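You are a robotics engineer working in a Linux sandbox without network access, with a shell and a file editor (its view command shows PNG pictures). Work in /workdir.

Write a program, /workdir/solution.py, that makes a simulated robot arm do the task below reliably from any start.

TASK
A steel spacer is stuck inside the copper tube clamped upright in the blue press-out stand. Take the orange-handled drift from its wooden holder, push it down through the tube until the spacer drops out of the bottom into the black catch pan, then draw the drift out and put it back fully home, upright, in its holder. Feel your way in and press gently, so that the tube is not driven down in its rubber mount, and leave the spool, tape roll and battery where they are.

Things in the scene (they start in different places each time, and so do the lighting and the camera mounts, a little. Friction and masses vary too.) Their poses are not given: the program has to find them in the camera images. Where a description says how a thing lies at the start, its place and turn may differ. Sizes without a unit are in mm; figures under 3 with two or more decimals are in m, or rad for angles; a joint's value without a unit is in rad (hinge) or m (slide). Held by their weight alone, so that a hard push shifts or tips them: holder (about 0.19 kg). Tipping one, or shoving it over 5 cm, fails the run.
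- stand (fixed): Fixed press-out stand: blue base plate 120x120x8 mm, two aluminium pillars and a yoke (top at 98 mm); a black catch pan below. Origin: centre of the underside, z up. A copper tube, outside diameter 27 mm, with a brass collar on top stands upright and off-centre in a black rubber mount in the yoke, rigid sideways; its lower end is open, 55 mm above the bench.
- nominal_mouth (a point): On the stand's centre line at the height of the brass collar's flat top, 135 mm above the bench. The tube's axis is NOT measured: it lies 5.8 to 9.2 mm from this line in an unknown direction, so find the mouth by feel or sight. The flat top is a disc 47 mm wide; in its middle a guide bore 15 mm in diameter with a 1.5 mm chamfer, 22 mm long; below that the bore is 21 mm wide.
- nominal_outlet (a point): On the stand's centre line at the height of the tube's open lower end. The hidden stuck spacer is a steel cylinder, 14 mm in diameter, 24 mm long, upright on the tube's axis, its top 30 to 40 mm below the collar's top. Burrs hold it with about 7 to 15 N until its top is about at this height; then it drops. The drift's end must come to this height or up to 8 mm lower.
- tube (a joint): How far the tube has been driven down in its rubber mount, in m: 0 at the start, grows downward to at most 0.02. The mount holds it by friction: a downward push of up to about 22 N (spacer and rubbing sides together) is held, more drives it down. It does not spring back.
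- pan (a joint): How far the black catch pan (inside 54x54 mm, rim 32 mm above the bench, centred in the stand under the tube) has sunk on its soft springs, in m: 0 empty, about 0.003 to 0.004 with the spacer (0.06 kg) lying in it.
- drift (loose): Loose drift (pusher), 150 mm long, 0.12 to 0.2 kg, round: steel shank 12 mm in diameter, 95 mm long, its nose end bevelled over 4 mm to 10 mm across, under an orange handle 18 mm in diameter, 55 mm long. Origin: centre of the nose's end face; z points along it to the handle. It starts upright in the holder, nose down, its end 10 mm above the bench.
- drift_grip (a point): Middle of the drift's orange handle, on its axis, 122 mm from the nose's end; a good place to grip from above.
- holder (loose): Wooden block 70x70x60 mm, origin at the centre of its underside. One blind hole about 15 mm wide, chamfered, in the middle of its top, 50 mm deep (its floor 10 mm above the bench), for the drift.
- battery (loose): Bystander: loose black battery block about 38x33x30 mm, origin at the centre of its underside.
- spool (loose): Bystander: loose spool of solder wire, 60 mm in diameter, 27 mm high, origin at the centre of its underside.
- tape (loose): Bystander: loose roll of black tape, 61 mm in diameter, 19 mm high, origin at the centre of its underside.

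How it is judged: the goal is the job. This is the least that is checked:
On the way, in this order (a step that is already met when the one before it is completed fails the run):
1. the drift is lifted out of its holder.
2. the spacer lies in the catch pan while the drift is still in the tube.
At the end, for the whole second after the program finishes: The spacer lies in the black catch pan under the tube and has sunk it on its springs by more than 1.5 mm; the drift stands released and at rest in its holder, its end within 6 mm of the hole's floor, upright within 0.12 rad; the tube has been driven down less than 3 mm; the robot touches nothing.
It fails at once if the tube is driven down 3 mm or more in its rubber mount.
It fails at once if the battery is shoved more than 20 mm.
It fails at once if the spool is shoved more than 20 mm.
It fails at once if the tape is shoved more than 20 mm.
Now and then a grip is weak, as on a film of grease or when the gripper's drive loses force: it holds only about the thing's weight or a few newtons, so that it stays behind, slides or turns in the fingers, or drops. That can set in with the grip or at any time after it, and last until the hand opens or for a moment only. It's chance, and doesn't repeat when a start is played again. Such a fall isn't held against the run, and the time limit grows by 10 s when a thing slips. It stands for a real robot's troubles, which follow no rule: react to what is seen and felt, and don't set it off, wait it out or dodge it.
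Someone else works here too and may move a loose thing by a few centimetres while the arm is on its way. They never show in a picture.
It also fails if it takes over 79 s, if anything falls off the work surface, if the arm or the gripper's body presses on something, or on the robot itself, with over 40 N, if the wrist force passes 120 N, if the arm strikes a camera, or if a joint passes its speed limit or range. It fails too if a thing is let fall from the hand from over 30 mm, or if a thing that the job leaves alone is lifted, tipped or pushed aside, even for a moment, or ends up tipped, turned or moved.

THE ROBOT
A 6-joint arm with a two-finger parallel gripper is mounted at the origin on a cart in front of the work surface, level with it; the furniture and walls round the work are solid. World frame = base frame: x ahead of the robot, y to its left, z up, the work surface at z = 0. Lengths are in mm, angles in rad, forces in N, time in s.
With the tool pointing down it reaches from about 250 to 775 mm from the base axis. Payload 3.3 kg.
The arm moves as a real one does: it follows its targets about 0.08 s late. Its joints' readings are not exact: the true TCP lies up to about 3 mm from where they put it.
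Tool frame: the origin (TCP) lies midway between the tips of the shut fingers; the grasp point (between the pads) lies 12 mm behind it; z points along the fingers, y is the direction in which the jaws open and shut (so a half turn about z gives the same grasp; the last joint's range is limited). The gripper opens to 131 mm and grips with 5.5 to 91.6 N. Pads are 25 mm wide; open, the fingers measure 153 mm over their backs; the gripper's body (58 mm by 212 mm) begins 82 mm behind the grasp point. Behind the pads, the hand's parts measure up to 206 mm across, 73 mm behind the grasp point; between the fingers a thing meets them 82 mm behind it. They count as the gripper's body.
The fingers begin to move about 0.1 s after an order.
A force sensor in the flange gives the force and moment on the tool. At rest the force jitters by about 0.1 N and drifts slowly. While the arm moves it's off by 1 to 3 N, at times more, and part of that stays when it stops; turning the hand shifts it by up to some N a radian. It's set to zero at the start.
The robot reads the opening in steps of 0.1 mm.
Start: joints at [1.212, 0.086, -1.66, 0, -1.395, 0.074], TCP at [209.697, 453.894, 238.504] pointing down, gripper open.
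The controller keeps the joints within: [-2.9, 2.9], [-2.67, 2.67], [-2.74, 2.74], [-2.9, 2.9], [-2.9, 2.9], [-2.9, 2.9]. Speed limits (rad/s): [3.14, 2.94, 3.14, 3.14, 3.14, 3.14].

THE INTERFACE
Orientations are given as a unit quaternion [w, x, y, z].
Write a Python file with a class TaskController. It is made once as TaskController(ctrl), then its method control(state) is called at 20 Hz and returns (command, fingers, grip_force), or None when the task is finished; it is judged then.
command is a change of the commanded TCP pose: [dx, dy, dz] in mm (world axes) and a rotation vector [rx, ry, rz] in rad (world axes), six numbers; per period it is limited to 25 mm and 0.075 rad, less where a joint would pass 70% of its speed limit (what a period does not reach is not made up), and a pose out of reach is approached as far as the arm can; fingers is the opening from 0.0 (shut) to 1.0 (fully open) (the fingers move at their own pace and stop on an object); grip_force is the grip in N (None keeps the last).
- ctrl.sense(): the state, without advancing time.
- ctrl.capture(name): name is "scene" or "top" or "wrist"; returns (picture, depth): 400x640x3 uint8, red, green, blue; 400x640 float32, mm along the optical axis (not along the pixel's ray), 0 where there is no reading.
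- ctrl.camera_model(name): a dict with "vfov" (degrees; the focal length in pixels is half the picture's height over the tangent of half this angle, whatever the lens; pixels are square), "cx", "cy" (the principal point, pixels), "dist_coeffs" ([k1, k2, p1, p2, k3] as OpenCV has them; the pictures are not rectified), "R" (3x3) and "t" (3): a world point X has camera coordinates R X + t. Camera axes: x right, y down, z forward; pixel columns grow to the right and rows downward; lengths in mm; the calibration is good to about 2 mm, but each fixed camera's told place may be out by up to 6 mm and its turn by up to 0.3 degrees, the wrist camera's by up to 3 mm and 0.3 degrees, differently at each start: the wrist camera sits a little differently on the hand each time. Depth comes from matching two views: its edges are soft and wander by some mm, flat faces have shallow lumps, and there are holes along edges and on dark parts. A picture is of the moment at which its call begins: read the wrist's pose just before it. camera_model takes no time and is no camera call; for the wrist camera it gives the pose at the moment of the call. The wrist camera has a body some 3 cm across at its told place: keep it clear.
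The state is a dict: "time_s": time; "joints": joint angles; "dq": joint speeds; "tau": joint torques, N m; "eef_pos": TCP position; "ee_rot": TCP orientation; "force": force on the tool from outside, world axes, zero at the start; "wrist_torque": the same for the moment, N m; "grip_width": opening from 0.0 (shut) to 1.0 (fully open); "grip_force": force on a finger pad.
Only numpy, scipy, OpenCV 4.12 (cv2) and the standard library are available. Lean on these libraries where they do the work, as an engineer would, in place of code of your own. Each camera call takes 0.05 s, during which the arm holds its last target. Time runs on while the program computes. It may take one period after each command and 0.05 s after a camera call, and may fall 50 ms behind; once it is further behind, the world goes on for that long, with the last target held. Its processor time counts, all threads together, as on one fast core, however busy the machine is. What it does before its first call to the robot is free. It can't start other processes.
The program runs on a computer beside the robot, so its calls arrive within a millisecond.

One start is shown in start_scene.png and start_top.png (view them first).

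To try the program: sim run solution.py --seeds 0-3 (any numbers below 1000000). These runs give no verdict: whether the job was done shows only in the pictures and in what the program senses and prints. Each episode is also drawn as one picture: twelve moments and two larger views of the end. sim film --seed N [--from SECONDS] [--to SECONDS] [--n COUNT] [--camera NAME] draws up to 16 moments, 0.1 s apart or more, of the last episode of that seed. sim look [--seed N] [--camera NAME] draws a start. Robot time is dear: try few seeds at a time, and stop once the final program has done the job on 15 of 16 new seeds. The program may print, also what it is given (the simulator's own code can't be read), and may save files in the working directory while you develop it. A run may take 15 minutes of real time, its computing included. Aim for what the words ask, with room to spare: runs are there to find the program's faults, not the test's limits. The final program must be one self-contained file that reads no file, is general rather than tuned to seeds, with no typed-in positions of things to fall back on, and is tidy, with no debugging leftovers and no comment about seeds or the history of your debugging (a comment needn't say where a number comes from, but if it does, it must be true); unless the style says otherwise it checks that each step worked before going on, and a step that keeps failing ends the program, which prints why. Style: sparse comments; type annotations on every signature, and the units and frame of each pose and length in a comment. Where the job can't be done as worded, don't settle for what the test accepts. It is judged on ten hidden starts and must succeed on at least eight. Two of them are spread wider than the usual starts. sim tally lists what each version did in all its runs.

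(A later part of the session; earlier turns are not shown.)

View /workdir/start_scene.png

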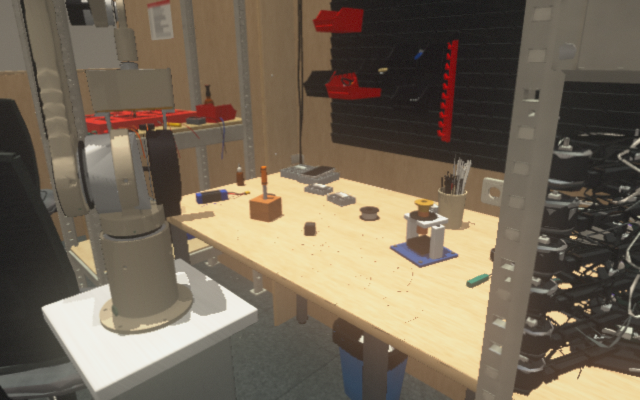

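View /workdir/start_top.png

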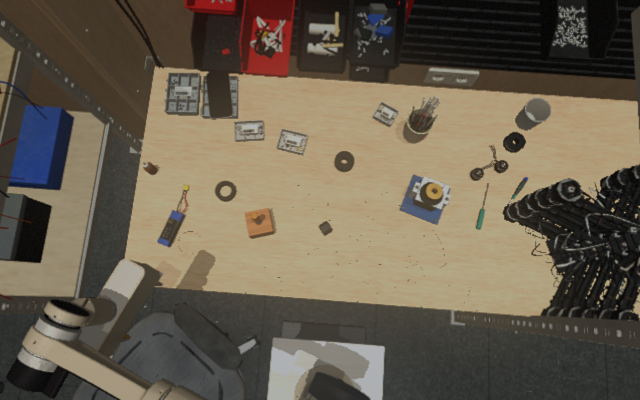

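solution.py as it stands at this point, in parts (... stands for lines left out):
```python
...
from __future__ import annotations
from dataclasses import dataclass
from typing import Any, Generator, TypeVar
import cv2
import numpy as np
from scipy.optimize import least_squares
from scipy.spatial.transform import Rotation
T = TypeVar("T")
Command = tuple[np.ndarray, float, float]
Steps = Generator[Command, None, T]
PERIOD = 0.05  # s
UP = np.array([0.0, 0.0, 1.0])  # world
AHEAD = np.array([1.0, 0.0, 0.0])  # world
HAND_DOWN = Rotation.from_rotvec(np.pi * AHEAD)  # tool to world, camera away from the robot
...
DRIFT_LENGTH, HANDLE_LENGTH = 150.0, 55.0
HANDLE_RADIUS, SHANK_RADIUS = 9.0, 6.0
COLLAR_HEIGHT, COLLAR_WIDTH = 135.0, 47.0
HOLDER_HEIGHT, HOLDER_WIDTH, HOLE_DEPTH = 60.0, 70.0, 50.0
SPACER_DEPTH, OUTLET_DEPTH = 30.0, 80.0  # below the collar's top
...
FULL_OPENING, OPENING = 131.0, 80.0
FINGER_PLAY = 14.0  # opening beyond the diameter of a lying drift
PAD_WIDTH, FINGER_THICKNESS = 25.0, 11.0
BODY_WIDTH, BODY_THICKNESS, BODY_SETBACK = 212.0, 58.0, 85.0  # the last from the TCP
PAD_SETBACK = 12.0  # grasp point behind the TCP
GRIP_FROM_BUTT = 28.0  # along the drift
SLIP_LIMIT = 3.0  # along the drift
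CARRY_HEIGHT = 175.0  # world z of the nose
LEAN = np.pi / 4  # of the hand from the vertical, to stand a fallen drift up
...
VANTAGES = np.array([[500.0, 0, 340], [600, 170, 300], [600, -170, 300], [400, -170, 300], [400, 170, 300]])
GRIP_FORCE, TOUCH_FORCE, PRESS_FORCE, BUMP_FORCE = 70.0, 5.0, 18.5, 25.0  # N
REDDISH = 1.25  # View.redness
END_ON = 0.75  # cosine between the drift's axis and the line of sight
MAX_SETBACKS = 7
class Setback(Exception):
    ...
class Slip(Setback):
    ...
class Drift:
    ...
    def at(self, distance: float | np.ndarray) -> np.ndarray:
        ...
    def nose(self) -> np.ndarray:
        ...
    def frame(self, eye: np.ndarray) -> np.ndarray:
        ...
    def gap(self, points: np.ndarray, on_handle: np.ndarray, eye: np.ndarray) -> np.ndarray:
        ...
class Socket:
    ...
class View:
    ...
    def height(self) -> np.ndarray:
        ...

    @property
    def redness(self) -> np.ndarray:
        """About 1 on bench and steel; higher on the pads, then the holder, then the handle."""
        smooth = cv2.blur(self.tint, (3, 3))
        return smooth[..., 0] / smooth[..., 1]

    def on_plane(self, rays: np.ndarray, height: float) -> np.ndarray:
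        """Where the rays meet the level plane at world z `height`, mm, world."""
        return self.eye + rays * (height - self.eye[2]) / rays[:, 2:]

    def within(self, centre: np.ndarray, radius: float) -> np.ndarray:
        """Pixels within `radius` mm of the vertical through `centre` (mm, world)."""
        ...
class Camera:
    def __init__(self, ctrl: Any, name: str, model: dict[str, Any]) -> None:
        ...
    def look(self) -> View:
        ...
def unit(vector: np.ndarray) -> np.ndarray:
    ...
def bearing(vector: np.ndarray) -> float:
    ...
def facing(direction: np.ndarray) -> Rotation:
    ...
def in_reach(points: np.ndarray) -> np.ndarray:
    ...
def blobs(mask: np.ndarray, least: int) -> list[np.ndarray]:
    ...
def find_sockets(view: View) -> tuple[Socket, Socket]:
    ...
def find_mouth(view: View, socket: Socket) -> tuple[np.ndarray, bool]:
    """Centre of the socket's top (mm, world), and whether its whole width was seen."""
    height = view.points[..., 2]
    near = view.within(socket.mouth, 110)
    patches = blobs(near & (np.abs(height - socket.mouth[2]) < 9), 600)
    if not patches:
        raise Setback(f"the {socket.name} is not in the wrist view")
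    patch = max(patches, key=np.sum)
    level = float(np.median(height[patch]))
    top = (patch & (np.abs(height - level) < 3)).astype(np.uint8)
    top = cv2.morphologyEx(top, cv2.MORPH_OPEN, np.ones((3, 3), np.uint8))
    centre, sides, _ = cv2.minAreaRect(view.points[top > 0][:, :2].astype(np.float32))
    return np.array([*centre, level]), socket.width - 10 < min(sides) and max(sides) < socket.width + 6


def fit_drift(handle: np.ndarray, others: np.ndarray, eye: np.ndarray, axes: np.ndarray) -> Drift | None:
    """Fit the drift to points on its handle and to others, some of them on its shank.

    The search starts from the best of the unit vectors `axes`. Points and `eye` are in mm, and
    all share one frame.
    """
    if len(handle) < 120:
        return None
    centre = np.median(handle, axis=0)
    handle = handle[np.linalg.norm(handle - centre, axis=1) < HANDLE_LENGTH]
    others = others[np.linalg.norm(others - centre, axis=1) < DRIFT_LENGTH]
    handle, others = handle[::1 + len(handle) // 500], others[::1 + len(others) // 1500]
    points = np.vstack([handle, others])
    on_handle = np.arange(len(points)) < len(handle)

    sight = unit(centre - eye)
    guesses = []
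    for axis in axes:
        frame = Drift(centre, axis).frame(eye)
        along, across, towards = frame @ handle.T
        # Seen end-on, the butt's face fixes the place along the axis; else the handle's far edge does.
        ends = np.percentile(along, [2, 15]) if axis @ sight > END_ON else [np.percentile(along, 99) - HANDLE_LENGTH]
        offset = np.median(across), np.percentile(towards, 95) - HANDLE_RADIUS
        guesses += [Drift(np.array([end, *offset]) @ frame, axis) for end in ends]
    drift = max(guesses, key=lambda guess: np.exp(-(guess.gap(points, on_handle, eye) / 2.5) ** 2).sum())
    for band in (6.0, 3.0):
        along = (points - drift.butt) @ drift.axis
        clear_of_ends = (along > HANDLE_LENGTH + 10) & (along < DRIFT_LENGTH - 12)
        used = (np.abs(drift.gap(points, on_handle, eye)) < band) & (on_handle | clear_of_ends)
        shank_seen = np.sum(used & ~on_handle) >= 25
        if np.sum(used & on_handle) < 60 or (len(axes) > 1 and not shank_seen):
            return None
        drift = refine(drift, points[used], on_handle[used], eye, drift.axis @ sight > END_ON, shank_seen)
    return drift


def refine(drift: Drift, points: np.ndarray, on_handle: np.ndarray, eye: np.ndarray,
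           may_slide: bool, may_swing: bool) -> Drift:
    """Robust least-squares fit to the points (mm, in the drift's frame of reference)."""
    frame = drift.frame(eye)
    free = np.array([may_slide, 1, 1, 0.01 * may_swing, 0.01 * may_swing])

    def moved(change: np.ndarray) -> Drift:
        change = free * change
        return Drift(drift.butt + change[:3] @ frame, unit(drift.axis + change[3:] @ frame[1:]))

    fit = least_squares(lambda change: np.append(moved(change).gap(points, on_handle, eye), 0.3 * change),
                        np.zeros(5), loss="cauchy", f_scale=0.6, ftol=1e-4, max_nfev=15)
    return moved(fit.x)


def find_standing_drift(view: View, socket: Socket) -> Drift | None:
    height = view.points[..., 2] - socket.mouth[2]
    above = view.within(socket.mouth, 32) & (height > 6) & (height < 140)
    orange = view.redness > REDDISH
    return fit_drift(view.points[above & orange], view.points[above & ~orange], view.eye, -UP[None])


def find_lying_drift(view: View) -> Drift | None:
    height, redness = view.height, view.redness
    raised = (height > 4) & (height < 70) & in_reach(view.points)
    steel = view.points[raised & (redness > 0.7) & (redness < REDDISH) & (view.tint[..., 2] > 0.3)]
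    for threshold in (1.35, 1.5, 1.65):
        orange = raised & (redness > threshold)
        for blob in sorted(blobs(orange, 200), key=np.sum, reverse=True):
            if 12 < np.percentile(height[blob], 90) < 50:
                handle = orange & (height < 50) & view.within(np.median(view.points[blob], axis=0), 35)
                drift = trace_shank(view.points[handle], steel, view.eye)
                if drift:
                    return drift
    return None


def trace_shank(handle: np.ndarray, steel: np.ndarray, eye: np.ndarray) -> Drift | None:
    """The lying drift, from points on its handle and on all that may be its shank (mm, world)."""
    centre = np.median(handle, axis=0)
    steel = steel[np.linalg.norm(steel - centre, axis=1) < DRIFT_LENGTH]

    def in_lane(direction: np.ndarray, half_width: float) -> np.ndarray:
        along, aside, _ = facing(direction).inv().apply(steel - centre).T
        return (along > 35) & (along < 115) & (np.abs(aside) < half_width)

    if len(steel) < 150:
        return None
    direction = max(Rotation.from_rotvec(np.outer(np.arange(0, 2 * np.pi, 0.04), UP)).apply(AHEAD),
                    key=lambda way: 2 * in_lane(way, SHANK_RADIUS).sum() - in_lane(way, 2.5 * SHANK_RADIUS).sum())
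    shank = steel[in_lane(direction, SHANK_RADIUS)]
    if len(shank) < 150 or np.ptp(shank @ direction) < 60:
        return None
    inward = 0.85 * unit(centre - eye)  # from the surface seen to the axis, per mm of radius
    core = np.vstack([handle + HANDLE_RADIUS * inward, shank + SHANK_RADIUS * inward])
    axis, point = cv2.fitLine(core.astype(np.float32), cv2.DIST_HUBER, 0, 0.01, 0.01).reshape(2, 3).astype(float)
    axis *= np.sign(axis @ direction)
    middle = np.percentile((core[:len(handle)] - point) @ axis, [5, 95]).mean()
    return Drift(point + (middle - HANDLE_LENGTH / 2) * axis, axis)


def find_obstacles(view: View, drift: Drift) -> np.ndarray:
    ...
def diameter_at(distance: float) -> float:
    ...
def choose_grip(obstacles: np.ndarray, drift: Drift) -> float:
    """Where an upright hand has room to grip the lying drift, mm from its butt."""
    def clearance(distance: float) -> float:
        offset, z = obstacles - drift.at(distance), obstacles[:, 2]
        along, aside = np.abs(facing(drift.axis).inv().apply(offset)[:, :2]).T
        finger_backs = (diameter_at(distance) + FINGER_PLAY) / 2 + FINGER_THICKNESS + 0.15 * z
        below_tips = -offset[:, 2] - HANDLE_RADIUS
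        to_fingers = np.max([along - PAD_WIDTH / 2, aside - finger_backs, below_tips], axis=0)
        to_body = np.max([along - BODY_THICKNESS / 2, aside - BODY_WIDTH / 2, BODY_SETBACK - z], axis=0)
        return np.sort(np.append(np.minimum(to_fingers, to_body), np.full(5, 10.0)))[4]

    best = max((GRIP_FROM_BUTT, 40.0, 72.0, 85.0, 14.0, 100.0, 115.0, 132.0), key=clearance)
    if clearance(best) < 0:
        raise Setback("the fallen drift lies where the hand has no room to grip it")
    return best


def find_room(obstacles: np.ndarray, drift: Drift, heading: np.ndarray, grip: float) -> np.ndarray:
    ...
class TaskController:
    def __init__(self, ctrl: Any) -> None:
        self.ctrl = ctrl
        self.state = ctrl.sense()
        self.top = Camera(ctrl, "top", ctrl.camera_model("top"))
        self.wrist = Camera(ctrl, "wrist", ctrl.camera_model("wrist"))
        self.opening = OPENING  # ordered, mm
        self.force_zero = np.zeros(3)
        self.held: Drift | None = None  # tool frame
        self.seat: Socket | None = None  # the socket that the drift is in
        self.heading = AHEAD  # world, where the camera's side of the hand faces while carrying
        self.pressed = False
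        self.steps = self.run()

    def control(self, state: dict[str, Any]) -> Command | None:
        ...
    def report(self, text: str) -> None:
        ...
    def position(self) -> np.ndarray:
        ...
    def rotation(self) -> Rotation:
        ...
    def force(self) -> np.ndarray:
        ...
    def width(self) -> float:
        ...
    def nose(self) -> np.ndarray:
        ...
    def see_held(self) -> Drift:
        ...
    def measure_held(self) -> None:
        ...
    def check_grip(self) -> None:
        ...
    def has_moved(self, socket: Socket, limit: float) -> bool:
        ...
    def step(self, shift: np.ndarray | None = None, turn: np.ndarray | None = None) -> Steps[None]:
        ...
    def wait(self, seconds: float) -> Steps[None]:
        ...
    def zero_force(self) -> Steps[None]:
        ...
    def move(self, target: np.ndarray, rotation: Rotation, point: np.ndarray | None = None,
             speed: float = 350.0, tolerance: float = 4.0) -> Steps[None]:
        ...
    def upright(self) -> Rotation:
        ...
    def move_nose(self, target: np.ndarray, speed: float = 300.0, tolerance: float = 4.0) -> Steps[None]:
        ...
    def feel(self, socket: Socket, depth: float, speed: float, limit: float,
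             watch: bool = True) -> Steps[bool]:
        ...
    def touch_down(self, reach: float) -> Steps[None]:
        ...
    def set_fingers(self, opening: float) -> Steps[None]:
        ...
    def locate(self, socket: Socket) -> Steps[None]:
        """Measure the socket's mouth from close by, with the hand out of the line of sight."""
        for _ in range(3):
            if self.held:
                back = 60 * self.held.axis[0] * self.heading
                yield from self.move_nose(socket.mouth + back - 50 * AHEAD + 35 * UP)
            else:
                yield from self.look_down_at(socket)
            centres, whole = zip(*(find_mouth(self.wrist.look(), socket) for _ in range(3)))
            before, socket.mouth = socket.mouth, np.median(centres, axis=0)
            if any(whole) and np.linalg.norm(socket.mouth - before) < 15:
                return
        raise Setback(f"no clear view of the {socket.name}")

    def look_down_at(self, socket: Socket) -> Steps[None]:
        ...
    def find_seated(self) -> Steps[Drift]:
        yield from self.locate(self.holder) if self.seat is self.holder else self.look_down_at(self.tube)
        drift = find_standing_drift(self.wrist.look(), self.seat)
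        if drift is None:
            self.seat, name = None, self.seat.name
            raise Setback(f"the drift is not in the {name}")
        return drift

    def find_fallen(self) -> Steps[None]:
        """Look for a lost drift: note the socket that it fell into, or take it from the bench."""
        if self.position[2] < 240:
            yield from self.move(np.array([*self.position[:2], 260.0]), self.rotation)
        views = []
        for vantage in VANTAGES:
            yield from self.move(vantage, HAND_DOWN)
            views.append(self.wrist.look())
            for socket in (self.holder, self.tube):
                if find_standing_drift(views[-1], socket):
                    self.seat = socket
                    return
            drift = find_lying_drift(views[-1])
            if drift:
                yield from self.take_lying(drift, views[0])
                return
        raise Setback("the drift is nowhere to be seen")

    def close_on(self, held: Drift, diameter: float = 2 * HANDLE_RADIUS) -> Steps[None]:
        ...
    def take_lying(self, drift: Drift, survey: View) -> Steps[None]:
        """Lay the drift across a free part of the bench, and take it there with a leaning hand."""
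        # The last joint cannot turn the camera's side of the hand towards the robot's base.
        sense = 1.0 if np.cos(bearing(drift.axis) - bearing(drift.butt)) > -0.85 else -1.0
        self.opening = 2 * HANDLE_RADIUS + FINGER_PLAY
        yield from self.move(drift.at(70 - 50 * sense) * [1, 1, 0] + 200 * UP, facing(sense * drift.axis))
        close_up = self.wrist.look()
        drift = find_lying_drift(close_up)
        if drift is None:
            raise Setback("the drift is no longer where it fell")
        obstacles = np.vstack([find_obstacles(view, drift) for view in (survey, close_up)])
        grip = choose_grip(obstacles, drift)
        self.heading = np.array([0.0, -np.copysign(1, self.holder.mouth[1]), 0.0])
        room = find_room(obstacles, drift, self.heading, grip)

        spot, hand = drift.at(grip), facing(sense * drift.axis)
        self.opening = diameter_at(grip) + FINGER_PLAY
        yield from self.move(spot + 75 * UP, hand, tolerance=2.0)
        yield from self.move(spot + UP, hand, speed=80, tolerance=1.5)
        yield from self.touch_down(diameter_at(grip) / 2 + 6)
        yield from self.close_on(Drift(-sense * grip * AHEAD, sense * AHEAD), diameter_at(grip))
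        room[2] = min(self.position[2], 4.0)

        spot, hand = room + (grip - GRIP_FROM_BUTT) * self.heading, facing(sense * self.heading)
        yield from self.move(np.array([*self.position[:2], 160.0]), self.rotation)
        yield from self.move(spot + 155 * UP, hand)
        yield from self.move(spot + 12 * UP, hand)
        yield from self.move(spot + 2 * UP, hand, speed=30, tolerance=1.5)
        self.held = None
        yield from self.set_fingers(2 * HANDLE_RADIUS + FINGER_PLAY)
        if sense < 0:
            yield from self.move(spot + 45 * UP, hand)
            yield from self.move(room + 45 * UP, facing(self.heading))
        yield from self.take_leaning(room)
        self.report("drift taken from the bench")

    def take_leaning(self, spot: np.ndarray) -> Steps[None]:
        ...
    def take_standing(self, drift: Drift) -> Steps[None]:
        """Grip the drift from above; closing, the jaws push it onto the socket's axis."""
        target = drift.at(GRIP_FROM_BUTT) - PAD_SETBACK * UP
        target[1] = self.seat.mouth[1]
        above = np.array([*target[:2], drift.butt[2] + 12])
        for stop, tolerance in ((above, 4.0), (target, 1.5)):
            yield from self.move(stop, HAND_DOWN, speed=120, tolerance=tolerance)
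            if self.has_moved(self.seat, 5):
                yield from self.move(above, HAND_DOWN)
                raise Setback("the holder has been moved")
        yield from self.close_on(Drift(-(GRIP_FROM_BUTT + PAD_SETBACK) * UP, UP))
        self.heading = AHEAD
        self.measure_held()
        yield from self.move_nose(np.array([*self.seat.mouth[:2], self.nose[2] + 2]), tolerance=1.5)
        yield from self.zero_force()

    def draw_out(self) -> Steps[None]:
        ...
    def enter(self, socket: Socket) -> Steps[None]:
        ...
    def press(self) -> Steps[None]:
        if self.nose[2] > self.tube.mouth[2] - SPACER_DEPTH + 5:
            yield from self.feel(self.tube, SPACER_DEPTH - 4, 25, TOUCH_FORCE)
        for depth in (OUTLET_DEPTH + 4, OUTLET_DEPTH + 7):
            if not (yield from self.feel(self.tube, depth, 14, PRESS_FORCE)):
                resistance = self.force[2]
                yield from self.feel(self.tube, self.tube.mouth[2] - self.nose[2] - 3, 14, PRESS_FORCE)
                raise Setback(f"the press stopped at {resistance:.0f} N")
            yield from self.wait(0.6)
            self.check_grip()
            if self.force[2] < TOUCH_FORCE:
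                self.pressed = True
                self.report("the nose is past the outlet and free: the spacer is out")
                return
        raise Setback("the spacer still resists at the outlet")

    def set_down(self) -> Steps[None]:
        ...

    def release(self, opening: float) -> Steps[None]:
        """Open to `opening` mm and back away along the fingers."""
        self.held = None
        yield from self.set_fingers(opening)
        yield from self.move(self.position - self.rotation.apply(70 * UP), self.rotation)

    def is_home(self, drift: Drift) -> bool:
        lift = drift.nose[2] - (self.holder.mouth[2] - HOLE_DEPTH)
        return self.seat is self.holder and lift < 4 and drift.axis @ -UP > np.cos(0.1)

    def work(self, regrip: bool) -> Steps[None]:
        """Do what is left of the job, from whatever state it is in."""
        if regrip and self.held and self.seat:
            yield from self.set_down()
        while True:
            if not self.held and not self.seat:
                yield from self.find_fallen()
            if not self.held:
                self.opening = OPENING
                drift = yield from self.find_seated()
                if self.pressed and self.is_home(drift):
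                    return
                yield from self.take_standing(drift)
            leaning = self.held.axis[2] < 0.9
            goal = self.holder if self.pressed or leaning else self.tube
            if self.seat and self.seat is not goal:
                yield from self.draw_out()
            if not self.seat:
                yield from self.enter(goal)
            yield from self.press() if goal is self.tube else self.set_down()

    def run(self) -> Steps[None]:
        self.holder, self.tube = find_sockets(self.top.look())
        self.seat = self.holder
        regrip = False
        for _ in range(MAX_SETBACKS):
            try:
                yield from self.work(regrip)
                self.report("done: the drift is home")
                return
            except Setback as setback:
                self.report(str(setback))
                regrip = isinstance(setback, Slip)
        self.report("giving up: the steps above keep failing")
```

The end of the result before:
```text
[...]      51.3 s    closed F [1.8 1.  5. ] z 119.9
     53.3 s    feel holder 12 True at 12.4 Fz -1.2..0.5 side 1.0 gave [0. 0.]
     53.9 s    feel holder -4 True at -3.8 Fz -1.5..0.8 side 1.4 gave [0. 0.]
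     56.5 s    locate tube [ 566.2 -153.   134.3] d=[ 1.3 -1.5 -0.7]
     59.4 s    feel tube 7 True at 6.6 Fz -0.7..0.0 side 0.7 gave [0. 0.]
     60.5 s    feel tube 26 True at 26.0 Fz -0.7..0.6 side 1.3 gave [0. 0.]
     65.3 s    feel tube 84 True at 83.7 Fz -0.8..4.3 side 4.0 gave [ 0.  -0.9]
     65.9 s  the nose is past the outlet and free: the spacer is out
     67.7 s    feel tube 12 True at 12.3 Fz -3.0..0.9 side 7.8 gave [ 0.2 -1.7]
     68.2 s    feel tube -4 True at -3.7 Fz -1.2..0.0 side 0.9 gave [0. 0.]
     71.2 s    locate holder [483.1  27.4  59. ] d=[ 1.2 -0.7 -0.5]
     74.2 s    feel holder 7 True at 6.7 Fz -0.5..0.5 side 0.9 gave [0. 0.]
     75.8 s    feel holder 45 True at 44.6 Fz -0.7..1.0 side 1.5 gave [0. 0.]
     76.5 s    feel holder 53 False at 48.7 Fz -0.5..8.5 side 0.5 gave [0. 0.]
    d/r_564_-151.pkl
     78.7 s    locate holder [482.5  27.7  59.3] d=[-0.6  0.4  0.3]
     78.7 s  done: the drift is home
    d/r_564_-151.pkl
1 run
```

```bash
cd /workdir; python3 - <<'E'
s=open('solution.py').read()
def rep(a,b,n=1):
    global s
    assert s.count(a)==n,a
    s=s.replace(a,b)
rep('''        for vantage in VANTAGES:
''','''        bound_for = (self.holder if self.pressed else self.tube).mouth
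        for vantage in (VANTAGES[0], *sorted(VANTAGES[1:], key=lambda v: -v[1] * bound_for[1])):
''')
rep("for depth in (OUTLET_DEPTH + 4, OUTLET_DEPTH + 7):","for depth, free in ((OUTLET_DEPTH + 4, 2.5), (OUTLET_DEPTH + 7, TOUCH_FORCE)):  # mm, N")
rep("if self.force[2] < TOUCH_FORCE:\n                self.pressed","if self.force[2] < free:\n                self.pressed")
rep('''        self.holder, self.tube = find_sockets(self.top.look())
        self.seat = self.holder
        regrip = False
        for _ in range(MAX_SETBACKS):
            try:
''','''        regrip = False
        for _ in range(MAX_SETBACKS):
            try:
                if self.holder is None:
                    self.holder, self.tube = find_sockets(self.top.look())
                    self.seat = self.holder
''')
rep('''        self.held: Drift | None = None  # tool frame
''','''        self.holder: Socket | None = None
        self.tube: Socket | None = None
        self.held: Drift | None = None  # tool frame
''')
rep('''    centre, sides, _ = cv2.minAreaRect(view''','''    if not top.any():
        raise Setback(f"the {socket.name} shows no flat top")
    centre, sides, _ = cv2.minAreaRect(view''')
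rep('''        self.force_zero = np.zeros(3)
''','''        self.force_zero = np.zeros(3)  # N, world
''')
rep('''        ends = np.percentile(along, [2, 15]) if axis @ sight > END_ON else [np.percentile(along, 99) - HANDLE_LENGTH]
''','''        end_on = axis @ sight > END_ON
        ends = np.percentile(along, [2, 15]) if end_on else np.percentile(along, [99]) - HANDLE_LENGTH
''')
rep('''    def on_plane(self, rays''','''    def on_plane(self, rays''')
rep('''                yield from self.move_nose(socket.mouth + back''','''                yield from self.move_nose(socket.mouth + back''')
rep('''        yield from self.locate(self.holder) if self.seat is self.holder else self.look_down_at(self.tube)
''','''        """The drift standing in its socket, mm, world."""
        if self.seat is self.holder:
            yield from self.locate(self.holder)
        else:
            yield from self.look_down_at(self.tube)
''')
rep('''            yield from self.press() if goal is self.tube else self.set_down()
''','''            if goal is self.tube:
                yield from self.press()
            else:
                yield from self.set_down()
''')
rep('''"""Grip the drift from above; closing, the jaws push it onto the socket's axis."""''','''"""Grip the drift (mm, world) from above; the jaws push it onto the socket's axis."""''')
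rep('''"""Lay the drift across a free part of the bench, and take it there with a leaning hand."""''','''"""Lay the drift (mm, world) on a free part of the bench and take it with a leaning hand."""''')
rep('''def find_standing_drift(view: View, socket: Socket) -> Drift | None:
''','''def find_standing_drift(view: View, socket: Socket) -> Drift | None:
    """The drift if it stands in the socket, mm, world."""
''')
rep('''def find_lying_drift(view: View) -> Drift | None:
''','''def find_lying_drift(view: View) -> Drift | None:
    """The drift if it lies on the bench, mm, world."""
''')
rep('''    def is_home(self, drift: Drift) -> bool:
''','''    def is_home(self, drift: Drift) -> bool:
        """Whether the drift (mm, world) stands upright on the floor of the holder's hole."""
''')
rep("(mm, in the drift's frame of reference)","(mm, in the same frame as `drift` and `eye`)")
rep('''    def in_lane(direction: np.ndarray, half_width: float) -> np.ndarray:
''','''    def in_lane(direction: np.ndarray, half_width: float) -> np.ndarray:
        """Points within `half_width` mm of a shank that runs along the world `direction`."""
''')
rep('''    def clearance(distance: float) -> float:
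''','''    def clearance(distance: float) -> float:
        """Up to 10 mm, ignoring a few stray points, for a grip `distance` mm from the butt."""
''')
rep('''        if len(steel) < 150''','''        if len(steel) < 150''',0)
open('solution.py','w').write(s)
E
cat solution.py; python3 -m pyflakes solution.py 2>&1 | head; awk 'length>115' solution.py
```

```text
"""Press the spacer out of the tube with the drift, then put the drift back in its holder.

Lengths are in mm, angles in rad, forces in N and times in s. Positions and directions are in
the world frame unless a comment names the tool frame.
"""
from __future__ import annotations

from dataclasses import dataclass
from typing import Any, Generator, TypeVar

import cv2
import numpy as np
from scipy.optimize import least_squares
from scipy.spatial.transform import Rotation

T = TypeVar("T")
Command = tuple[np.ndarray, float, float]
Steps = Generator[Command, None, T]

PERIOD = 0.05  # s
UP = np.array([0.0, 0.0, 1.0])  # world
AHEAD = np.array([1.0, 0.0, 0.0])  # world
HAND_DOWN = Rotation.from_rotvec(np.pi * AHEAD)  # tool to world, camera away from the robot

# The parts, mm.
DRIFT_LENGTH, HANDLE_LENGTH = 150.0, 55.0
HANDLE_RADIUS, SHANK_RADIUS = 9.0, 6.0
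COLLAR_HEIGHT, COLLAR_WIDTH = 135.0, 47.0
HOLDER_HEIGHT, HOLDER_WIDTH, HOLE_DEPTH = 60.0, 70.0, 50.0
SPACER_DEPTH, OUTLET_DEPTH = 30.0, 80.0  # below the collar's top

# The hand, mm.
FULL_OPENING, OPENING = 131.0, 80.0
FINGER_PLAY = 14.0  # opening beyond the diameter of a lying drift
PAD_WIDTH, FINGER_THICKNESS = 25.0, 11.0
BODY_WIDTH, BODY_THICKNESS, BODY_SETBACK = 212.0, 58.0, 85.0  # the last from the TCP
PAD_SETBACK = 12.0  # grasp point behind the TCP
GRIP_FROM_BUTT = 28.0  # along the drift
SLIP_LIMIT = 3.0  # along the drift
CARRY_HEIGHT = 175.0  # world z of the nose
LEAN = np.pi / 4  # of the hand from the vertical, to stand a fallen drift up
# TCP positions, world, from which the wrist camera covers the bench between them.
VANTAGES = np.array([[500.0, 0, 340], [600, 170, 300], [600, -170, 300], [400, -170, 300], [400, 170, 300]])

GRIP_FORCE, TOUCH_FORCE, PRESS_FORCE, BUMP_FORCE = 70.0, 5.0, 18.5, 25.0  # N
REDDISH = 1.25  # View.redness
END_ON = 0.75  # cosine between the drift's axis and the line of sight
MAX_SETBACKS = 7


class Setback(Exception):
    """A step did not work; the job may go on from the present state."""


class Slip(Setback):
    """The drift moved in the fingers or left them."""


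@dataclass
class Drift:
    butt: np.ndarray  # centre of the handle's end face, mm, world or tool frame
    axis: np.ndarray  # unit vector from butt to nose, same frame

    def at(self, distance: float | np.ndarray) -> np.ndarray:
        """The point on the axis `distance` mm from the butt."""
        return self.butt + distance * self.axis

    @property
    def nose(self) -> np.ndarray:
        return self.at(DRIFT_LENGTH)

    def frame(self, eye: np.ndarray) -> np.ndarray:
        """Unit rows: along the axis, across the line of sight from `eye` (mm), and towards it."""
        across = unit(np.cross(self.axis, eye - self.butt))
        return np.array([self.axis, across, np.cross(across, self.axis)])

    def gap(self, points: np.ndarray, on_handle: np.ndarray, eye: np.ndarray) -> np.ndarray:
        """Signed distance, mm, of each point from the handle's or shank's side that faces `eye`."""
        along, across, towards = self.frame(eye) @ (points - self.butt).T
        radial = np.hypot(across, np.maximum(towards, 0)) + np.minimum(towards, 0)
        radial -= np.where(on_handle, HANDLE_RADIUS, SHANK_RADIUS)
        start = np.where(on_handle, 0.0, HANDLE_LENGTH)
        end = np.where(on_handle, HANDLE_LENGTH, DRIFT_LENGTH)
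        return np.maximum(radial, np.maximum(start - along, along - end))


@dataclass
class Socket:
    """A flat top with a hole for the drift in its middle."""
    name: str
    mouth: np.ndarray  # centre of the top, mm, world
    width: float  # of the top, mm


@dataclass
class View:
    eye: np.ndarray  # camera centre, mm, world
    rays: np.ndarray  # per pixel, world, one unit long along the optical axis
    points: np.ndarray  # per pixel, mm, world; NaN without a depth reading
    tint: np.ndarray  # per pixel, red, green and blue as shares of the bench's colour
    bench: np.ndarray  # points on the bench, mm, world

    @property
    def height(self) -> np.ndarray:
        """Per pixel, mm above the plane in which this camera sees the bench."""
        x, y, z = self.bench[np.abs(self.bench[:, 2] - np.median(self.bench[:, 2])) < 6].T
        a, b, c = np.linalg.lstsq(np.column_stack([x, y, np.ones_like(x)]), z, rcond=None)[0]
        return self.points[..., 2] - a * self.points[..., 0] - b * self.points[..., 1] - c

    @property
    def redness(self) -> np.ndarray:
        """About 1 on bench and steel; higher on the pads, then the holder, then the handle."""
        smooth = cv2.blur(self.tint, (3, 3))
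        return smooth[..., 0] / smooth[..., 1]

    def on_plane(self, rays: np.ndarray, height: float) -> np.ndarray:
        """Where the rays meet the level plane at world z `height`, mm, world."""
        return self.eye + rays * (height - self.eye[2]) / rays[:, 2:]

    def within(self, centre: np.ndarray, radius: float) -> np.ndarray:
        """Pixels within `radius` mm of the vertical through `centre` (mm, world)."""
        x, y = self.points[..., 0] - centre[0], self.points[..., 1] - centre[1]
        return x * x + y * y < radius ** 2


class Camera:
    def __init__(self, ctrl: Any, name: str, model: dict[str, Any]) -> None:
        self.ctrl, self.name = ctrl, name
        focal = 200.0 / np.tan(np.radians(model["vfov"]) / 2)
        matrix = np.array([[focal, 0, model["cx"]], [0, focal, model["cy"]], [0, 0, 1]])
        x, y = cv2.initInverseRectificationMap(
            matrix, np.asarray(model["dist_coeffs"]), np.eye(3), np.eye(3), (640, 400), cv2.CV_32FC1)
        self.rays = np.dstack([x, y, np.ones_like(x)])

    def look(self) -> View:
        model = self.ctrl.camera_model(self.name)
        picture, depth = self.ctrl.capture(self.name)
        eye = -model["R"].T @ model["t"]
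        rays = cv2.transform(self.rays, model["R"].T)
        points = rays * np.where(depth > 0, depth, np.nan)[..., None] + eye.astype(np.float32)
        colour = picture.astype(np.float32) + 4
        coarse = points[::8, ::8]
        bench = (np.abs(coarse[..., 2]) < 20) & in_reach(coarse)
        if bench.sum() < 30:
            raise Setback(f"the {self.name} camera does not see the bench")
        tint = colour / np.median(colour[::8, ::8][bench], axis=0)
        return View(eye, rays, points, tint, coarse[bench])


def unit(vector: np.ndarray) -> np.ndarray:
    return vector / np.linalg.norm(vector)


def bearing(vector: np.ndarray) -> float:
    """Angle about the world's z from its x."""
    return float(np.arctan2(vector[1], vector[0]))


def facing(direction: np.ndarray) -> Rotation:
    """Tool to world: pointing down, the tool's x (the camera's side) along the world `direction`."""
    return Rotation.from_rotvec(bearing(direction) * UP) * HAND_DOWN


def in_reach(points: np.ndarray) -> np.ndarray:
    """Which points (mm, world) lie over the part of the bench that the hand reaches."""
    x, y = points[..., 0], points[..., 1]
    return (x > 250) & (x * x + y * y < 775 ** 2)


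def blobs(mask: np.ndarray, least: int) -> list[np.ndarray]:
    """Masks of the connected patches with at least `least` pixels."""
    closed = cv2.morphologyEx(mask.astype(np.uint8), cv2.MORPH_CLOSE, np.ones((3, 3), np.uint8))
    count, labels, stats, _ = cv2.connectedComponentsWithStats(closed)
    return [(labels == i) & mask for i in range(1, count) if stats[i, cv2.CC_STAT_AREA] >= least]


def find_sockets(view: View) -> tuple[Socket, Socket]:
    """Rough places of the holder and the tube in the top camera's view."""
    height, reach = view.height, in_reach(view.points)
    red, green, blue = np.moveaxis(view.tint, -1, 0)
    plate = reach & (height < 60) & (blue > 2 * red)
    wood = blobs(reach & (height > 35) & (height < 80) & (red > 1.15 * green), 100)
    brass = blobs(reach & (height > 95) & (height < 155) & (green > 1.2 * blue), 40)
    if not wood or not brass:
        raise Setback("the holder or the stand is not in the top view")
    collars = [view.on_plane(view.rays[blob], COLLAR_HEIGHT).mean(axis=0) for blob in brass]
    collar = max(collars, key=lambda point: np.sum(plate & view.within(point, 90)))
    holder = view.on_plane(view.rays[max(wood, key=np.sum)], HOLDER_HEIGHT).mean(axis=0)
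    return Socket("holder", holder, HOLDER_WIDTH), Socket("tube", collar, COLLAR_WIDTH)


def find_mouth(view: View, socket: Socket) -> tuple[np.ndarray, bool]:
    """Centre of the socket's top (mm, world), and whether its whole width was seen."""
    height = view.points[..., 2]
    near = view.within(socket.mouth, 110)
    patches = blobs(near & (np.abs(height - socket.mouth[2]) < 9), 600)
    if not patches:
        raise Setback(f"the {socket.name} is not in the wrist view")
    patch = max(patches, key=np.sum)
    level = float(np.median(height[patch]))
    top = (patch & (np.abs(height - level) < 3)).astype(np.uint8)
    top = cv2.morphologyEx(top, cv2.MORPH_OPEN, np.ones((3, 3), np.uint8))
    if not top.any():
        raise Setback(f"the {socket.name} shows no flat top")
    centre, sides, _ = cv2.minAreaRect(view.points[top > 0][:, :2].astype(np.float32))
    return np.array([*centre, level]), socket.width - 10 < min(sides) and max(sides) < socket.width + 6


def fit_drift(handle: np.ndarray, others: np.ndarray, eye: np.ndarray, axes: np.ndarray) -> Drift | None:
    """Fit the drift to points on its handle and to others, some of them on its shank.

    The search starts from the best of the unit vectors `axes`. Points and `eye` are in mm, and
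    all share one frame.
    """
    if len(handle) < 120:
        return None
    centre = np.median(handle, axis=0)
    handle = handle[np.linalg.norm(handle - centre, axis=1) < HANDLE_LENGTH]
    others = others[np.linalg.norm(others - centre, axis=1) < DRIFT_LENGTH]
    handle, others = handle[::1 + len(handle) // 500], others[::1 + len(others) // 1500]
    points = np.vstack([handle, others])
    on_handle = np.arange(len(points)) < len(handle)

    sight = unit(centre - eye)
    guesses = []
    for axis in axes:
        frame = Drift(centre, axis).frame(eye)
        along, across, towards = frame @ handle.T
        # Seen end-on, the butt's face fixes the place along the axis; else the handle's far edge does.
        end_on = axis @ sight > END_ON
        ends = np.percentile(along, [2, 15]) if end_on else np.percentile(along, [99]) - HANDLE_LENGTH
        offset = np.median(across), np.percentile(towards, 95) - HANDLE_RADIUS
        guesses += [Drift(np.array([end, *offset]) @ frame, axis) for end in ends]
    drift = max(guesses, key=lambda guess: np.exp(-(guess.gap(points, on_handle, eye) / 2.5) ** 2).sum())
    for band in (6.0, 3.0):
        along = (points - drift.butt) @ drift.axis
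        clear_of_ends = (along > HANDLE_LENGTH + 10) & (along < DRIFT_LENGTH - 12)
        used = (np.abs(drift.gap(points, on_handle, eye)) < band) & (on_handle | clear_of_ends)
        shank_seen = np.sum(used & ~on_handle) >= 25
        if np.sum(used & on_handle) < 60 or (len(axes) > 1 and not shank_seen):
            return None
        drift = refine(drift, points[used], on_handle[used], eye, drift.axis @ sight > END_ON, shank_seen)
    return drift


def refine(drift: Drift, points: np.ndarray, on_handle: np.ndarray, eye: np.ndarray,
           may_slide: bool, may_swing: bool) -> Drift:
    """Robust least-squares fit to the points (mm, in the same frame as `drift` and `eye`)."""
    frame = drift.frame(eye)
    free = np.array([may_slide, 1, 1, 0.01 * may_swing, 0.01 * may_swing])

    def moved(change: np.ndarray) -> Drift:
        change = free * change
        return Drift(drift.butt + change[:3] @ frame, unit(drift.axis + change[3:] @ frame[1:]))

    fit = least_squares(lambda change: np.append(moved(change).gap(points, on_handle, eye), 0.3 * change),
                        np.zeros(5), loss="cauchy", f_scale=0.6, ftol=1e-4, max_nfev=15)
    return moved(fit.x)


def find_standing_drift(view: View, socket: Socket) -> Drift | None:
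    """The drift if it stands in the socket, mm, world."""
    height = view.points[..., 2] - socket.mouth[2]
    above = view.within(socket.mouth, 32) & (height > 6) & (height < 140)
    orange = view.redness > REDDISH
    return fit_drift(view.points[above & orange], view.points[above & ~orange], view.eye, -UP[None])


def find_lying_drift(view: View) -> Drift | None:
    """The drift if it lies on the bench, mm, world."""
    height, redness = view.height, view.redness
    raised = (height > 4) & (height < 70) & in_reach(view.points)
    steel = view.points[raised & (redness > 0.7) & (redness < REDDISH) & (view.tint[..., 2] > 0.3)]
    for threshold in (1.35, 1.5, 1.65):
        orange = raised & (redness > threshold)
        for blob in sorted(blobs(orange, 200), key=np.sum, reverse=True):
            if 12 < np.percentile(height[blob], 90) < 50:
                handle = orange & (height < 50) & view.within(np.median(view.points[blob], axis=0), 35)
                drift = trace_shank(view.points[handle], steel, view.eye)
                if drift:
                    return drift
    return None


def trace_shank(handle: np.ndarray, steel: np.ndarray, eye: np.ndarray) -> Drift | None:
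    """The lying drift, from points on its handle and on all that may be its shank (mm, world)."""
    centre = np.median(handle, axis=0)
    steel = steel[np.linalg.norm(steel - centre, axis=1) < DRIFT_LENGTH]

    def in_lane(direction: np.ndarray, half_width: float) -> np.ndarray:
        """Points within `half_width` mm of a shank that runs along the world `direction`."""
        along, aside, _ = facing(direction).inv().apply(steel - centre).T
        return (along > 35) & (along < 115) & (np.abs(aside) < half_width)

    if len(steel) < 150:
        return None
    direction = max(Rotation.from_rotvec(np.outer(np.arange(0, 2 * np.pi, 0.04), UP)).apply(AHEAD),
                    key=lambda way: 2 * in_lane(way, SHANK_RADIUS).sum() - in_lane(way, 2.5 * SHANK_RADIUS).sum())
    shank = steel[in_lane(direction, SHANK_RADIUS)]
    if len(shank) < 150 or np.ptp(shank @ direction) < 60:
        return None
    inward = 0.85 * unit(centre - eye)  # from the surface seen to the axis, per mm of radius
    core = np.vstack([handle + HANDLE_RADIUS * inward, shank + SHANK_RADIUS * inward])
    axis, point = cv2.fitLine(core.astype(np.float32), cv2.DIST_HUBER, 0, 0.01, 0.01).reshape(2, 3).astype(float)
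    axis *= np.sign(axis @ direction)
    middle = np.percentile((core[:len(handle)] - point) @ axis, [5, 95]).mean()
    return Drift(point + (middle - HANDLE_LENGTH / 2) * axis, axis)


def find_obstacles(view: View, drift: Drift) -> np.ndarray:
    """Points (mm, world) on all that stands on the bench, but for the lying drift."""
    height = view.height
    hand = cv2.dilate((height > 170).astype(np.uint8), np.ones((21, 21), np.uint8)) > 0
    points = view.points[::2, ::2][((height > 6) & ~hand)[::2, ::2]]
    nearest = np.clip((points - drift.butt) @ drift.axis, 0, DRIFT_LENGTH)
< truncated lines 316-494 >
... self.position, (rotation * self.rotation.inv()).as_rotvec()
            askew = np.linalg.norm(turn) > 0.015
            if np.linalg.norm(shift) < tolerance and not askew:
                return
            yield from self.step(0.15 * np.clip(shift, -30, 30), 0.2 * askew * np.clip(turn, -0.2, 0.2))
        if np.linalg.norm(shift) > 5:
            raise Setback(f"the hand does not reach {last.round()}")

    def upright(self) -> Rotation:
        """Tool to world, with the held drift pointing straight down."""
        pitch = np.arctan2(self.held.axis[0], self.held.axis[2])
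        return facing(self.heading) * Rotation.from_rotvec([0, -pitch, 0])

    def move_nose(self, target: np.ndarray, speed: float = 300.0, tolerance: float = 4.0) -> Steps[None]:
        """Take the held drift's nose to `target` (mm, world), with the drift upright."""
        yield from self.move(target, self.upright(), self.held.nose, speed, tolerance)

    def feel(self, socket: Socket, depth: float, speed: float, limit: float,
             watch: bool = True) -> Steps[bool]:
        """Slide the nose along the socket's axis to `depth` mm below its mouth, at `speed` mm/s.

        Gives way to side forces and, with `watch`, looks out for slips. Returns False if the
        resistance reaches `limit` N first.
        """
        goal = socket.mouth[2] - depth
        sign = np.sign(goal - self.nose[2])
        velocity, previous = 0.0, self.force
        for tick in range(int((1.5 * abs(goal - self.nose[2]) / speed + 3) / PERIOD)):
            left = sign * (goal - self.nose[2])
            force, previous = (self.force + previous) / 2, self.force
            if left < 0.4:
                return True
            if -sign * force[2] > limit:
                return False
            side = np.linalg.norm(force[:2])
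            if side > 1.5:
                socket.mouth[:2] += force[:2] / side * min(0.04 * (side - 1.5), 0.25)
            velocity = min(speed, velocity + 15, 2 + 4 * left)
            error = socket.mouth - self.nose
            shift = 0.12 * (error - np.clip(error, -0.4, 0.4))
            shift[2] = sign * velocity * PERIOD
            yield from self.step(shift)
            if watch and tick % 8 == 7:
                self.check_grip()
        return False

    def touch_down(self, reach: float) -> Steps[None]:
        """Lower the hand by up to `reach` mm until it touches, then ease off."""
        yield from self.zero_force()
        lowest = self.position[2] - reach
        for _ in range(60):
            if self.force[2] > 3 or self.position[2] < lowest:
                break
            yield from self.step(-0.4 * UP)
        clear = self.position[2] + 1.3
        yield from self.step(1.5 * UP)
        for tick in range(30):
            if tick > 8 and self.force[2] < 3:
                return
            yield from self.step(0.2 * (clear - self.position[2]) * UP)

    def set_fingers(self, opening: float) -> Steps[None]:
        """Order `opening` mm and wait until the fingers stand still."""
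        self.opening = opening
        yield from self.wait(0.25)
        for _ in range(50):
            before = self.width
            yield from self.wait(0.1)
            if abs(self.width - before) < 0.15:
                return

    # The job

    def locate(self, socket: Socket) -> Steps[None]:
        """Measure the socket's mouth from close by, with the hand out of the line of sight."""
        for _ in range(3):
            if self.held:
                back = 60 * self.held.axis[0] * self.heading
                yield from self.move_nose(socket.mouth + back - 50 * AHEAD + 35 * UP)
            else:
                yield from self.look_down_at(socket)
            centres, whole = zip(*(find_mouth(self.wrist.look(), socket) for _ in range(3)))
            before, socket.mouth = socket.mouth, np.median(centres, axis=0)
            if any(whole) and np.linalg.norm(socket.mouth - before) < 15:
                return
        raise Setback(f"no clear view of the {socket.name}")

    def look_down_at(self, socket: Socket) -> Steps[None]:
        yield from self.move(socket.mouth - 25 * AHEAD + 150 * UP, HAND_DOWN)

    def find_seated(self) -> Steps[Drift]:
        """The drift standing in its socket, mm, world."""
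        if self.seat is self.holder:
            yield from self.locate(self.holder)
        else:
            yield from self.look_down_at(self.tube)
        drift = find_standing_drift(self.wrist.look(), self.seat)
        if drift is None:
            self.seat, name = None, self.seat.name
            raise Setback(f"the drift is not in the {name}")
        return drift

    def find_fallen(self) -> Steps[None]:
        """Look for a lost drift: note the socket that it fell into, or take it from the bench."""
        if self.position[2] < 240:
            yield from self.move(np.array([*self.position[:2], 260.0]), self.rotation)
        views = []
        bound_for = (self.holder if self.pressed else self.tube).mouth
        for vantage in (VANTAGES[0], *sorted(VANTAGES[1:], key=lambda v: -v[1] * bound_for[1])):
            yield from self.move(vantage, HAND_DOWN)
            views.append(self.wrist.look())
            for socket in (self.holder, self.tube):
                if find_standing_drift(views[-1], socket):
                    self.seat = socket
                    return
            drift = find_lying_drift(views[-1])
            if drift:
                yield from self.take_lying(drift, views[0])
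                return
        raise Setback("the drift is nowhere to be seen")

    def close_on(self, held: Drift, diameter: float = 2 * HANDLE_RADIUS) -> Steps[None]:
        """Grip a part `diameter` mm thick; the drift should then be at `held`, mm, tool frame."""
        before = self.opening
        yield from self.set_fingers(0.0)
        if abs(self.width - diameter) > 3:
            yield from self.release(before)
            raise Setback("the fingers missed the drift")
        self.held = held

    def take_lying(self, drift: Drift, survey: View) -> Steps[None]:
        """Lay the drift (mm, world) on a free part of the bench and take it with a leaning hand."""
        # The last joint cannot turn the camera's side of the hand towards the robot's base.
        sense = 1.0 if np.cos(bearing(drift.axis) - bearing(drift.butt)) > -0.85 else -1.0
        self.opening = 2 * HANDLE_RADIUS + FINGER_PLAY
        yield from self.move(drift.at(70 - 50 * sense) * [1, 1, 0] + 200 * UP, facing(sense * drift.axis))
        close_up = self.wrist.look()
        drift = find_lying_drift(close_up)
        if drift is None:
            raise Setback("the drift is no longer where it fell")
        obstacles = np.vstack([find_obstacles(view, drift) for view in (survey, close_up)])
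        grip = choose_grip(obstacles, drift)
        self.heading = np.array([0.0, -np.copysign(1, self.holder.mouth[1]), 0.0])
        room = find_room(obstacles, drift, self.heading, grip)

        spot, hand = drift.at(grip), facing(sense * drift.axis)
        self.opening = diameter_at(grip) + FINGER_PLAY
        yield from self.move(spot + 75 * UP, hand, tolerance=2.0)
        yield from self.move(spot + UP, hand, speed=80, tolerance=1.5)
        yield from self.touch_down(diameter_at(grip) / 2 + 6)
        yield from self.close_on(Drift(-sense * grip * AHEAD, sense * AHEAD), diameter_at(grip))
        room[2] = min(self.position[2], 4.0)

        spot, hand = room + (grip - GRIP_FROM_BUTT) * self.heading, facing(sense * self.heading)
        yield from self.move(np.array([*self.position[:2], 160.0]), self.rotation)
        yield from self.move(spot + 155 * UP, hand)
        yield from self.move(spot + 12 * UP, hand)
        yield from self.move(spot + 2 * UP, hand, speed=30, tolerance=1.5)
        self.held = None
        yield from self.set_fingers(2 * HANDLE_RADIUS + FINGER_PLAY)
        if sense < 0:
            yield from self.move(spot + 45 * UP, hand)
            yield from self.move(room + 45 * UP, facing(self.heading))
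        yield from self.take_leaning(room)
        self.report("drift taken from the bench")

    def take_leaning(self, spot: np.ndarray) -> Steps[None]:
        """Grip the handle that lies along the heading, over `spot` (mm, world), and lift it."""
        hand = facing(self.heading) * Rotation.from_rotvec([0, LEAN, 0])
        corner = -PAD_WIDTH / 2 * AHEAD  # the fingers' lowest, tool frame
        yield from self.move(spot + 6 * UP, hand, corner, tolerance=2.0)
        yield from self.touch_down(14)
        axis, up = hand.inv().apply([self.heading, UP])
        yield from self.close_on(Drift(corner + HANDLE_RADIUS * up - GRIP_FROM_BUTT * axis, axis))
        yield from self.move(self.position + 150 * UP, hand)

    def take_standing(self, drift: Drift) -> Steps[None]:
        """Grip the drift (mm, world) from above; the jaws push it onto the socket's axis."""
        target = drift.at(GRIP_FROM_BUTT) - PAD_SETBACK * UP
        target[1] = self.seat.mouth[1]
        above = np.array([*target[:2], drift.butt[2] + 12])
        for stop, tolerance in ((above, 4.0), (target, 1.5)):
            yield from self.move(stop, HAND_DOWN, speed=120, tolerance=tolerance)
            if self.has_moved(self.seat, 5):
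                yield from self.move(above, HAND_DOWN)
                raise Setback("the holder has been moved")
        yield from self.close_on(Drift(-(GRIP_FROM_BUTT + PAD_SETBACK) * UP, UP))
        self.heading = AHEAD
        self.measure_held()
        yield from self.move_nose(np.array([*self.seat.mouth[:2], self.nose[2] + 2]), tolerance=1.5)
        yield from self.zero_force()

    def draw_out(self) -> Steps[None]:
        for depth in (12, -4):
            self.check_grip()
            if not (yield from self.feel(self.seat, depth, 60, 15)):
                raise Slip(f"the drift sticks in the {self.seat.name}")
        self.report(f"drift drawn out of the {self.seat.name}")
        self.seat = None

    def enter(self, socket: Socket) -> Steps[None]:
        """Carry the drift to the socket and feel its nose in."""
        yield from self.move_nose(np.array([*self.nose[:2], CARRY_HEIGHT]))
        self.measure_held()
        yield from self.move_nose(np.array([socket.mouth[0] - 50, socket.mouth[1], CARRY_HEIGHT]))
        aside = np.cross(UP, self.heading)
        for aim in (np.zeros(3), -self.heading, self.heading, aside, -aside):
            self.measure_held()
            yield from self.locate(socket)
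            self.measure_held()
            socket.mouth += 2.5 * aim
            yield from self.move_nose(socket.mouth + 7 * UP, speed=120, tolerance=1.5)
            yield from self.zero_force()
            if (yield from self.feel(socket, 7, 10, TOUCH_FORCE, watch=False)):
                self.measure_held()
                if socket.mouth[2] - self.nose[2] > 3.5 and not self.has_moved(socket, 20):
                    self.seat = socket
                    return
            self.report(f"the nose missed the hole in the {socket.name}")
            yield from self.move_nose(self.nose + 30 * UP)
        raise Setback(f"the hole in the {socket.name} was not found")

    def press(self) -> Steps[None]:
        if self.nose[2] > self.tube.mouth[2] - SPACER_DEPTH + 5:
            yield from self.feel(self.tube, SPACER_DEPTH - 4, 25, TOUCH_FORCE)
        for depth, free in ((OUTLET_DEPTH + 4, 2.5), (OUTLET_DEPTH + 7, TOUCH_FORCE)):  # mm, N
            if not (yield from self.feel(self.tube, depth, 14, PRESS_FORCE)):
                resistance = self.force[2]
                yield from self.feel(self.tube, self.tube.mouth[2] - self.nose[2] - 3, 14, PRESS_FORCE)
                raise Setback(f"the press stopped at {resistance:.0f} N")
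            yield from self.wait(0.6)
            self.check_grip()
            if self.force[2] < free:
                self.pressed = True
                self.report("the nose is past the outlet and free: the spacer is out")
                return
        raise Setback("the spacer still resists at the outlet")

    def set_down(self) -> Steps[None]:
        """Lower the drift in its socket until it is borne, and let go."""
        self.measure_held()
        depth = self.seat.mouth[2] - self.nose[2]
        if self.seat is self.holder:
            floor = HOLE_DEPTH + 3
        elif self.pressed or depth > OUTLET_DEPTH - 6:
            floor = DRIFT_LENGTH - HANDLE_LENGTH - 2
        else:
            floor = SPACER_DEPTH + 10
        floor = min(floor, self.position[2] - self.nose[2] - 8)
        for stop, speed in ((floor - 8, 35), (floor, 7)):
            if stop > depth and not (yield from self.feel(self.seat, stop, speed, 4, watch=False)):
                break
        yield from self.release(OPENING)

    def release(self, opening: float) -> Steps[None]:
        """Open to `opening` mm and back away along the fingers."""
        self.held = None
        yield from self.set_fingers(opening)
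        yield from self.move(self.position - self.rotation.apply(70 * UP), self.rotation)

    def is_home(self, drift: Drift) -> bool:
        """Whether the drift (mm, world) stands upright on the floor of the holder's hole."""
        lift = drift.nose[2] - (self.holder.mouth[2] - HOLE_DEPTH)
        return self.seat is self.holder and lift < 4 and drift.axis @ -UP > np.cos(0.1)

    def work(self, regrip: bool) -> Steps[None]:
        """Do what is left of the job, from whatever state it is in."""
        if regrip and self.held and self.seat:
            yield from self.set_down()
        while True:
            if not self.held and not self.seat:
                yield from self.find_fallen()
            if not self.held:
                self.opening = OPENING
                drift = yield from self.find_seated()
                if self.pressed and self.is_home(drift):
                    return
                yield from self.take_standing(drift)
            leaning = self.held.axis[2] < 0.9
            goal = self.holder if self.pressed or leaning else self.tube
            if self.seat and self.seat is not goal:
                yield from self.draw_out()
            if not self.seat:
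                yield from self.enter(goal)
            if goal is self.tube:
                yield from self.press()
            else:
                yield from self.set_down()

    def run(self) -> Steps[None]:
        regrip = False
        for _ in range(MAX_SETBACKS):
            try:
                if self.holder is None:
                    self.holder, self.tube = find_sockets(self.top.look())
                    self.seat = self.holder
                yield from self.work(regrip)
                self.report("done: the drift is home")
                return
            except Setback as setback:
                self.report(str(setback))
                regrip = isinstance(setback, Slip)
        self.report("giving up: the steps above keep failing")
```

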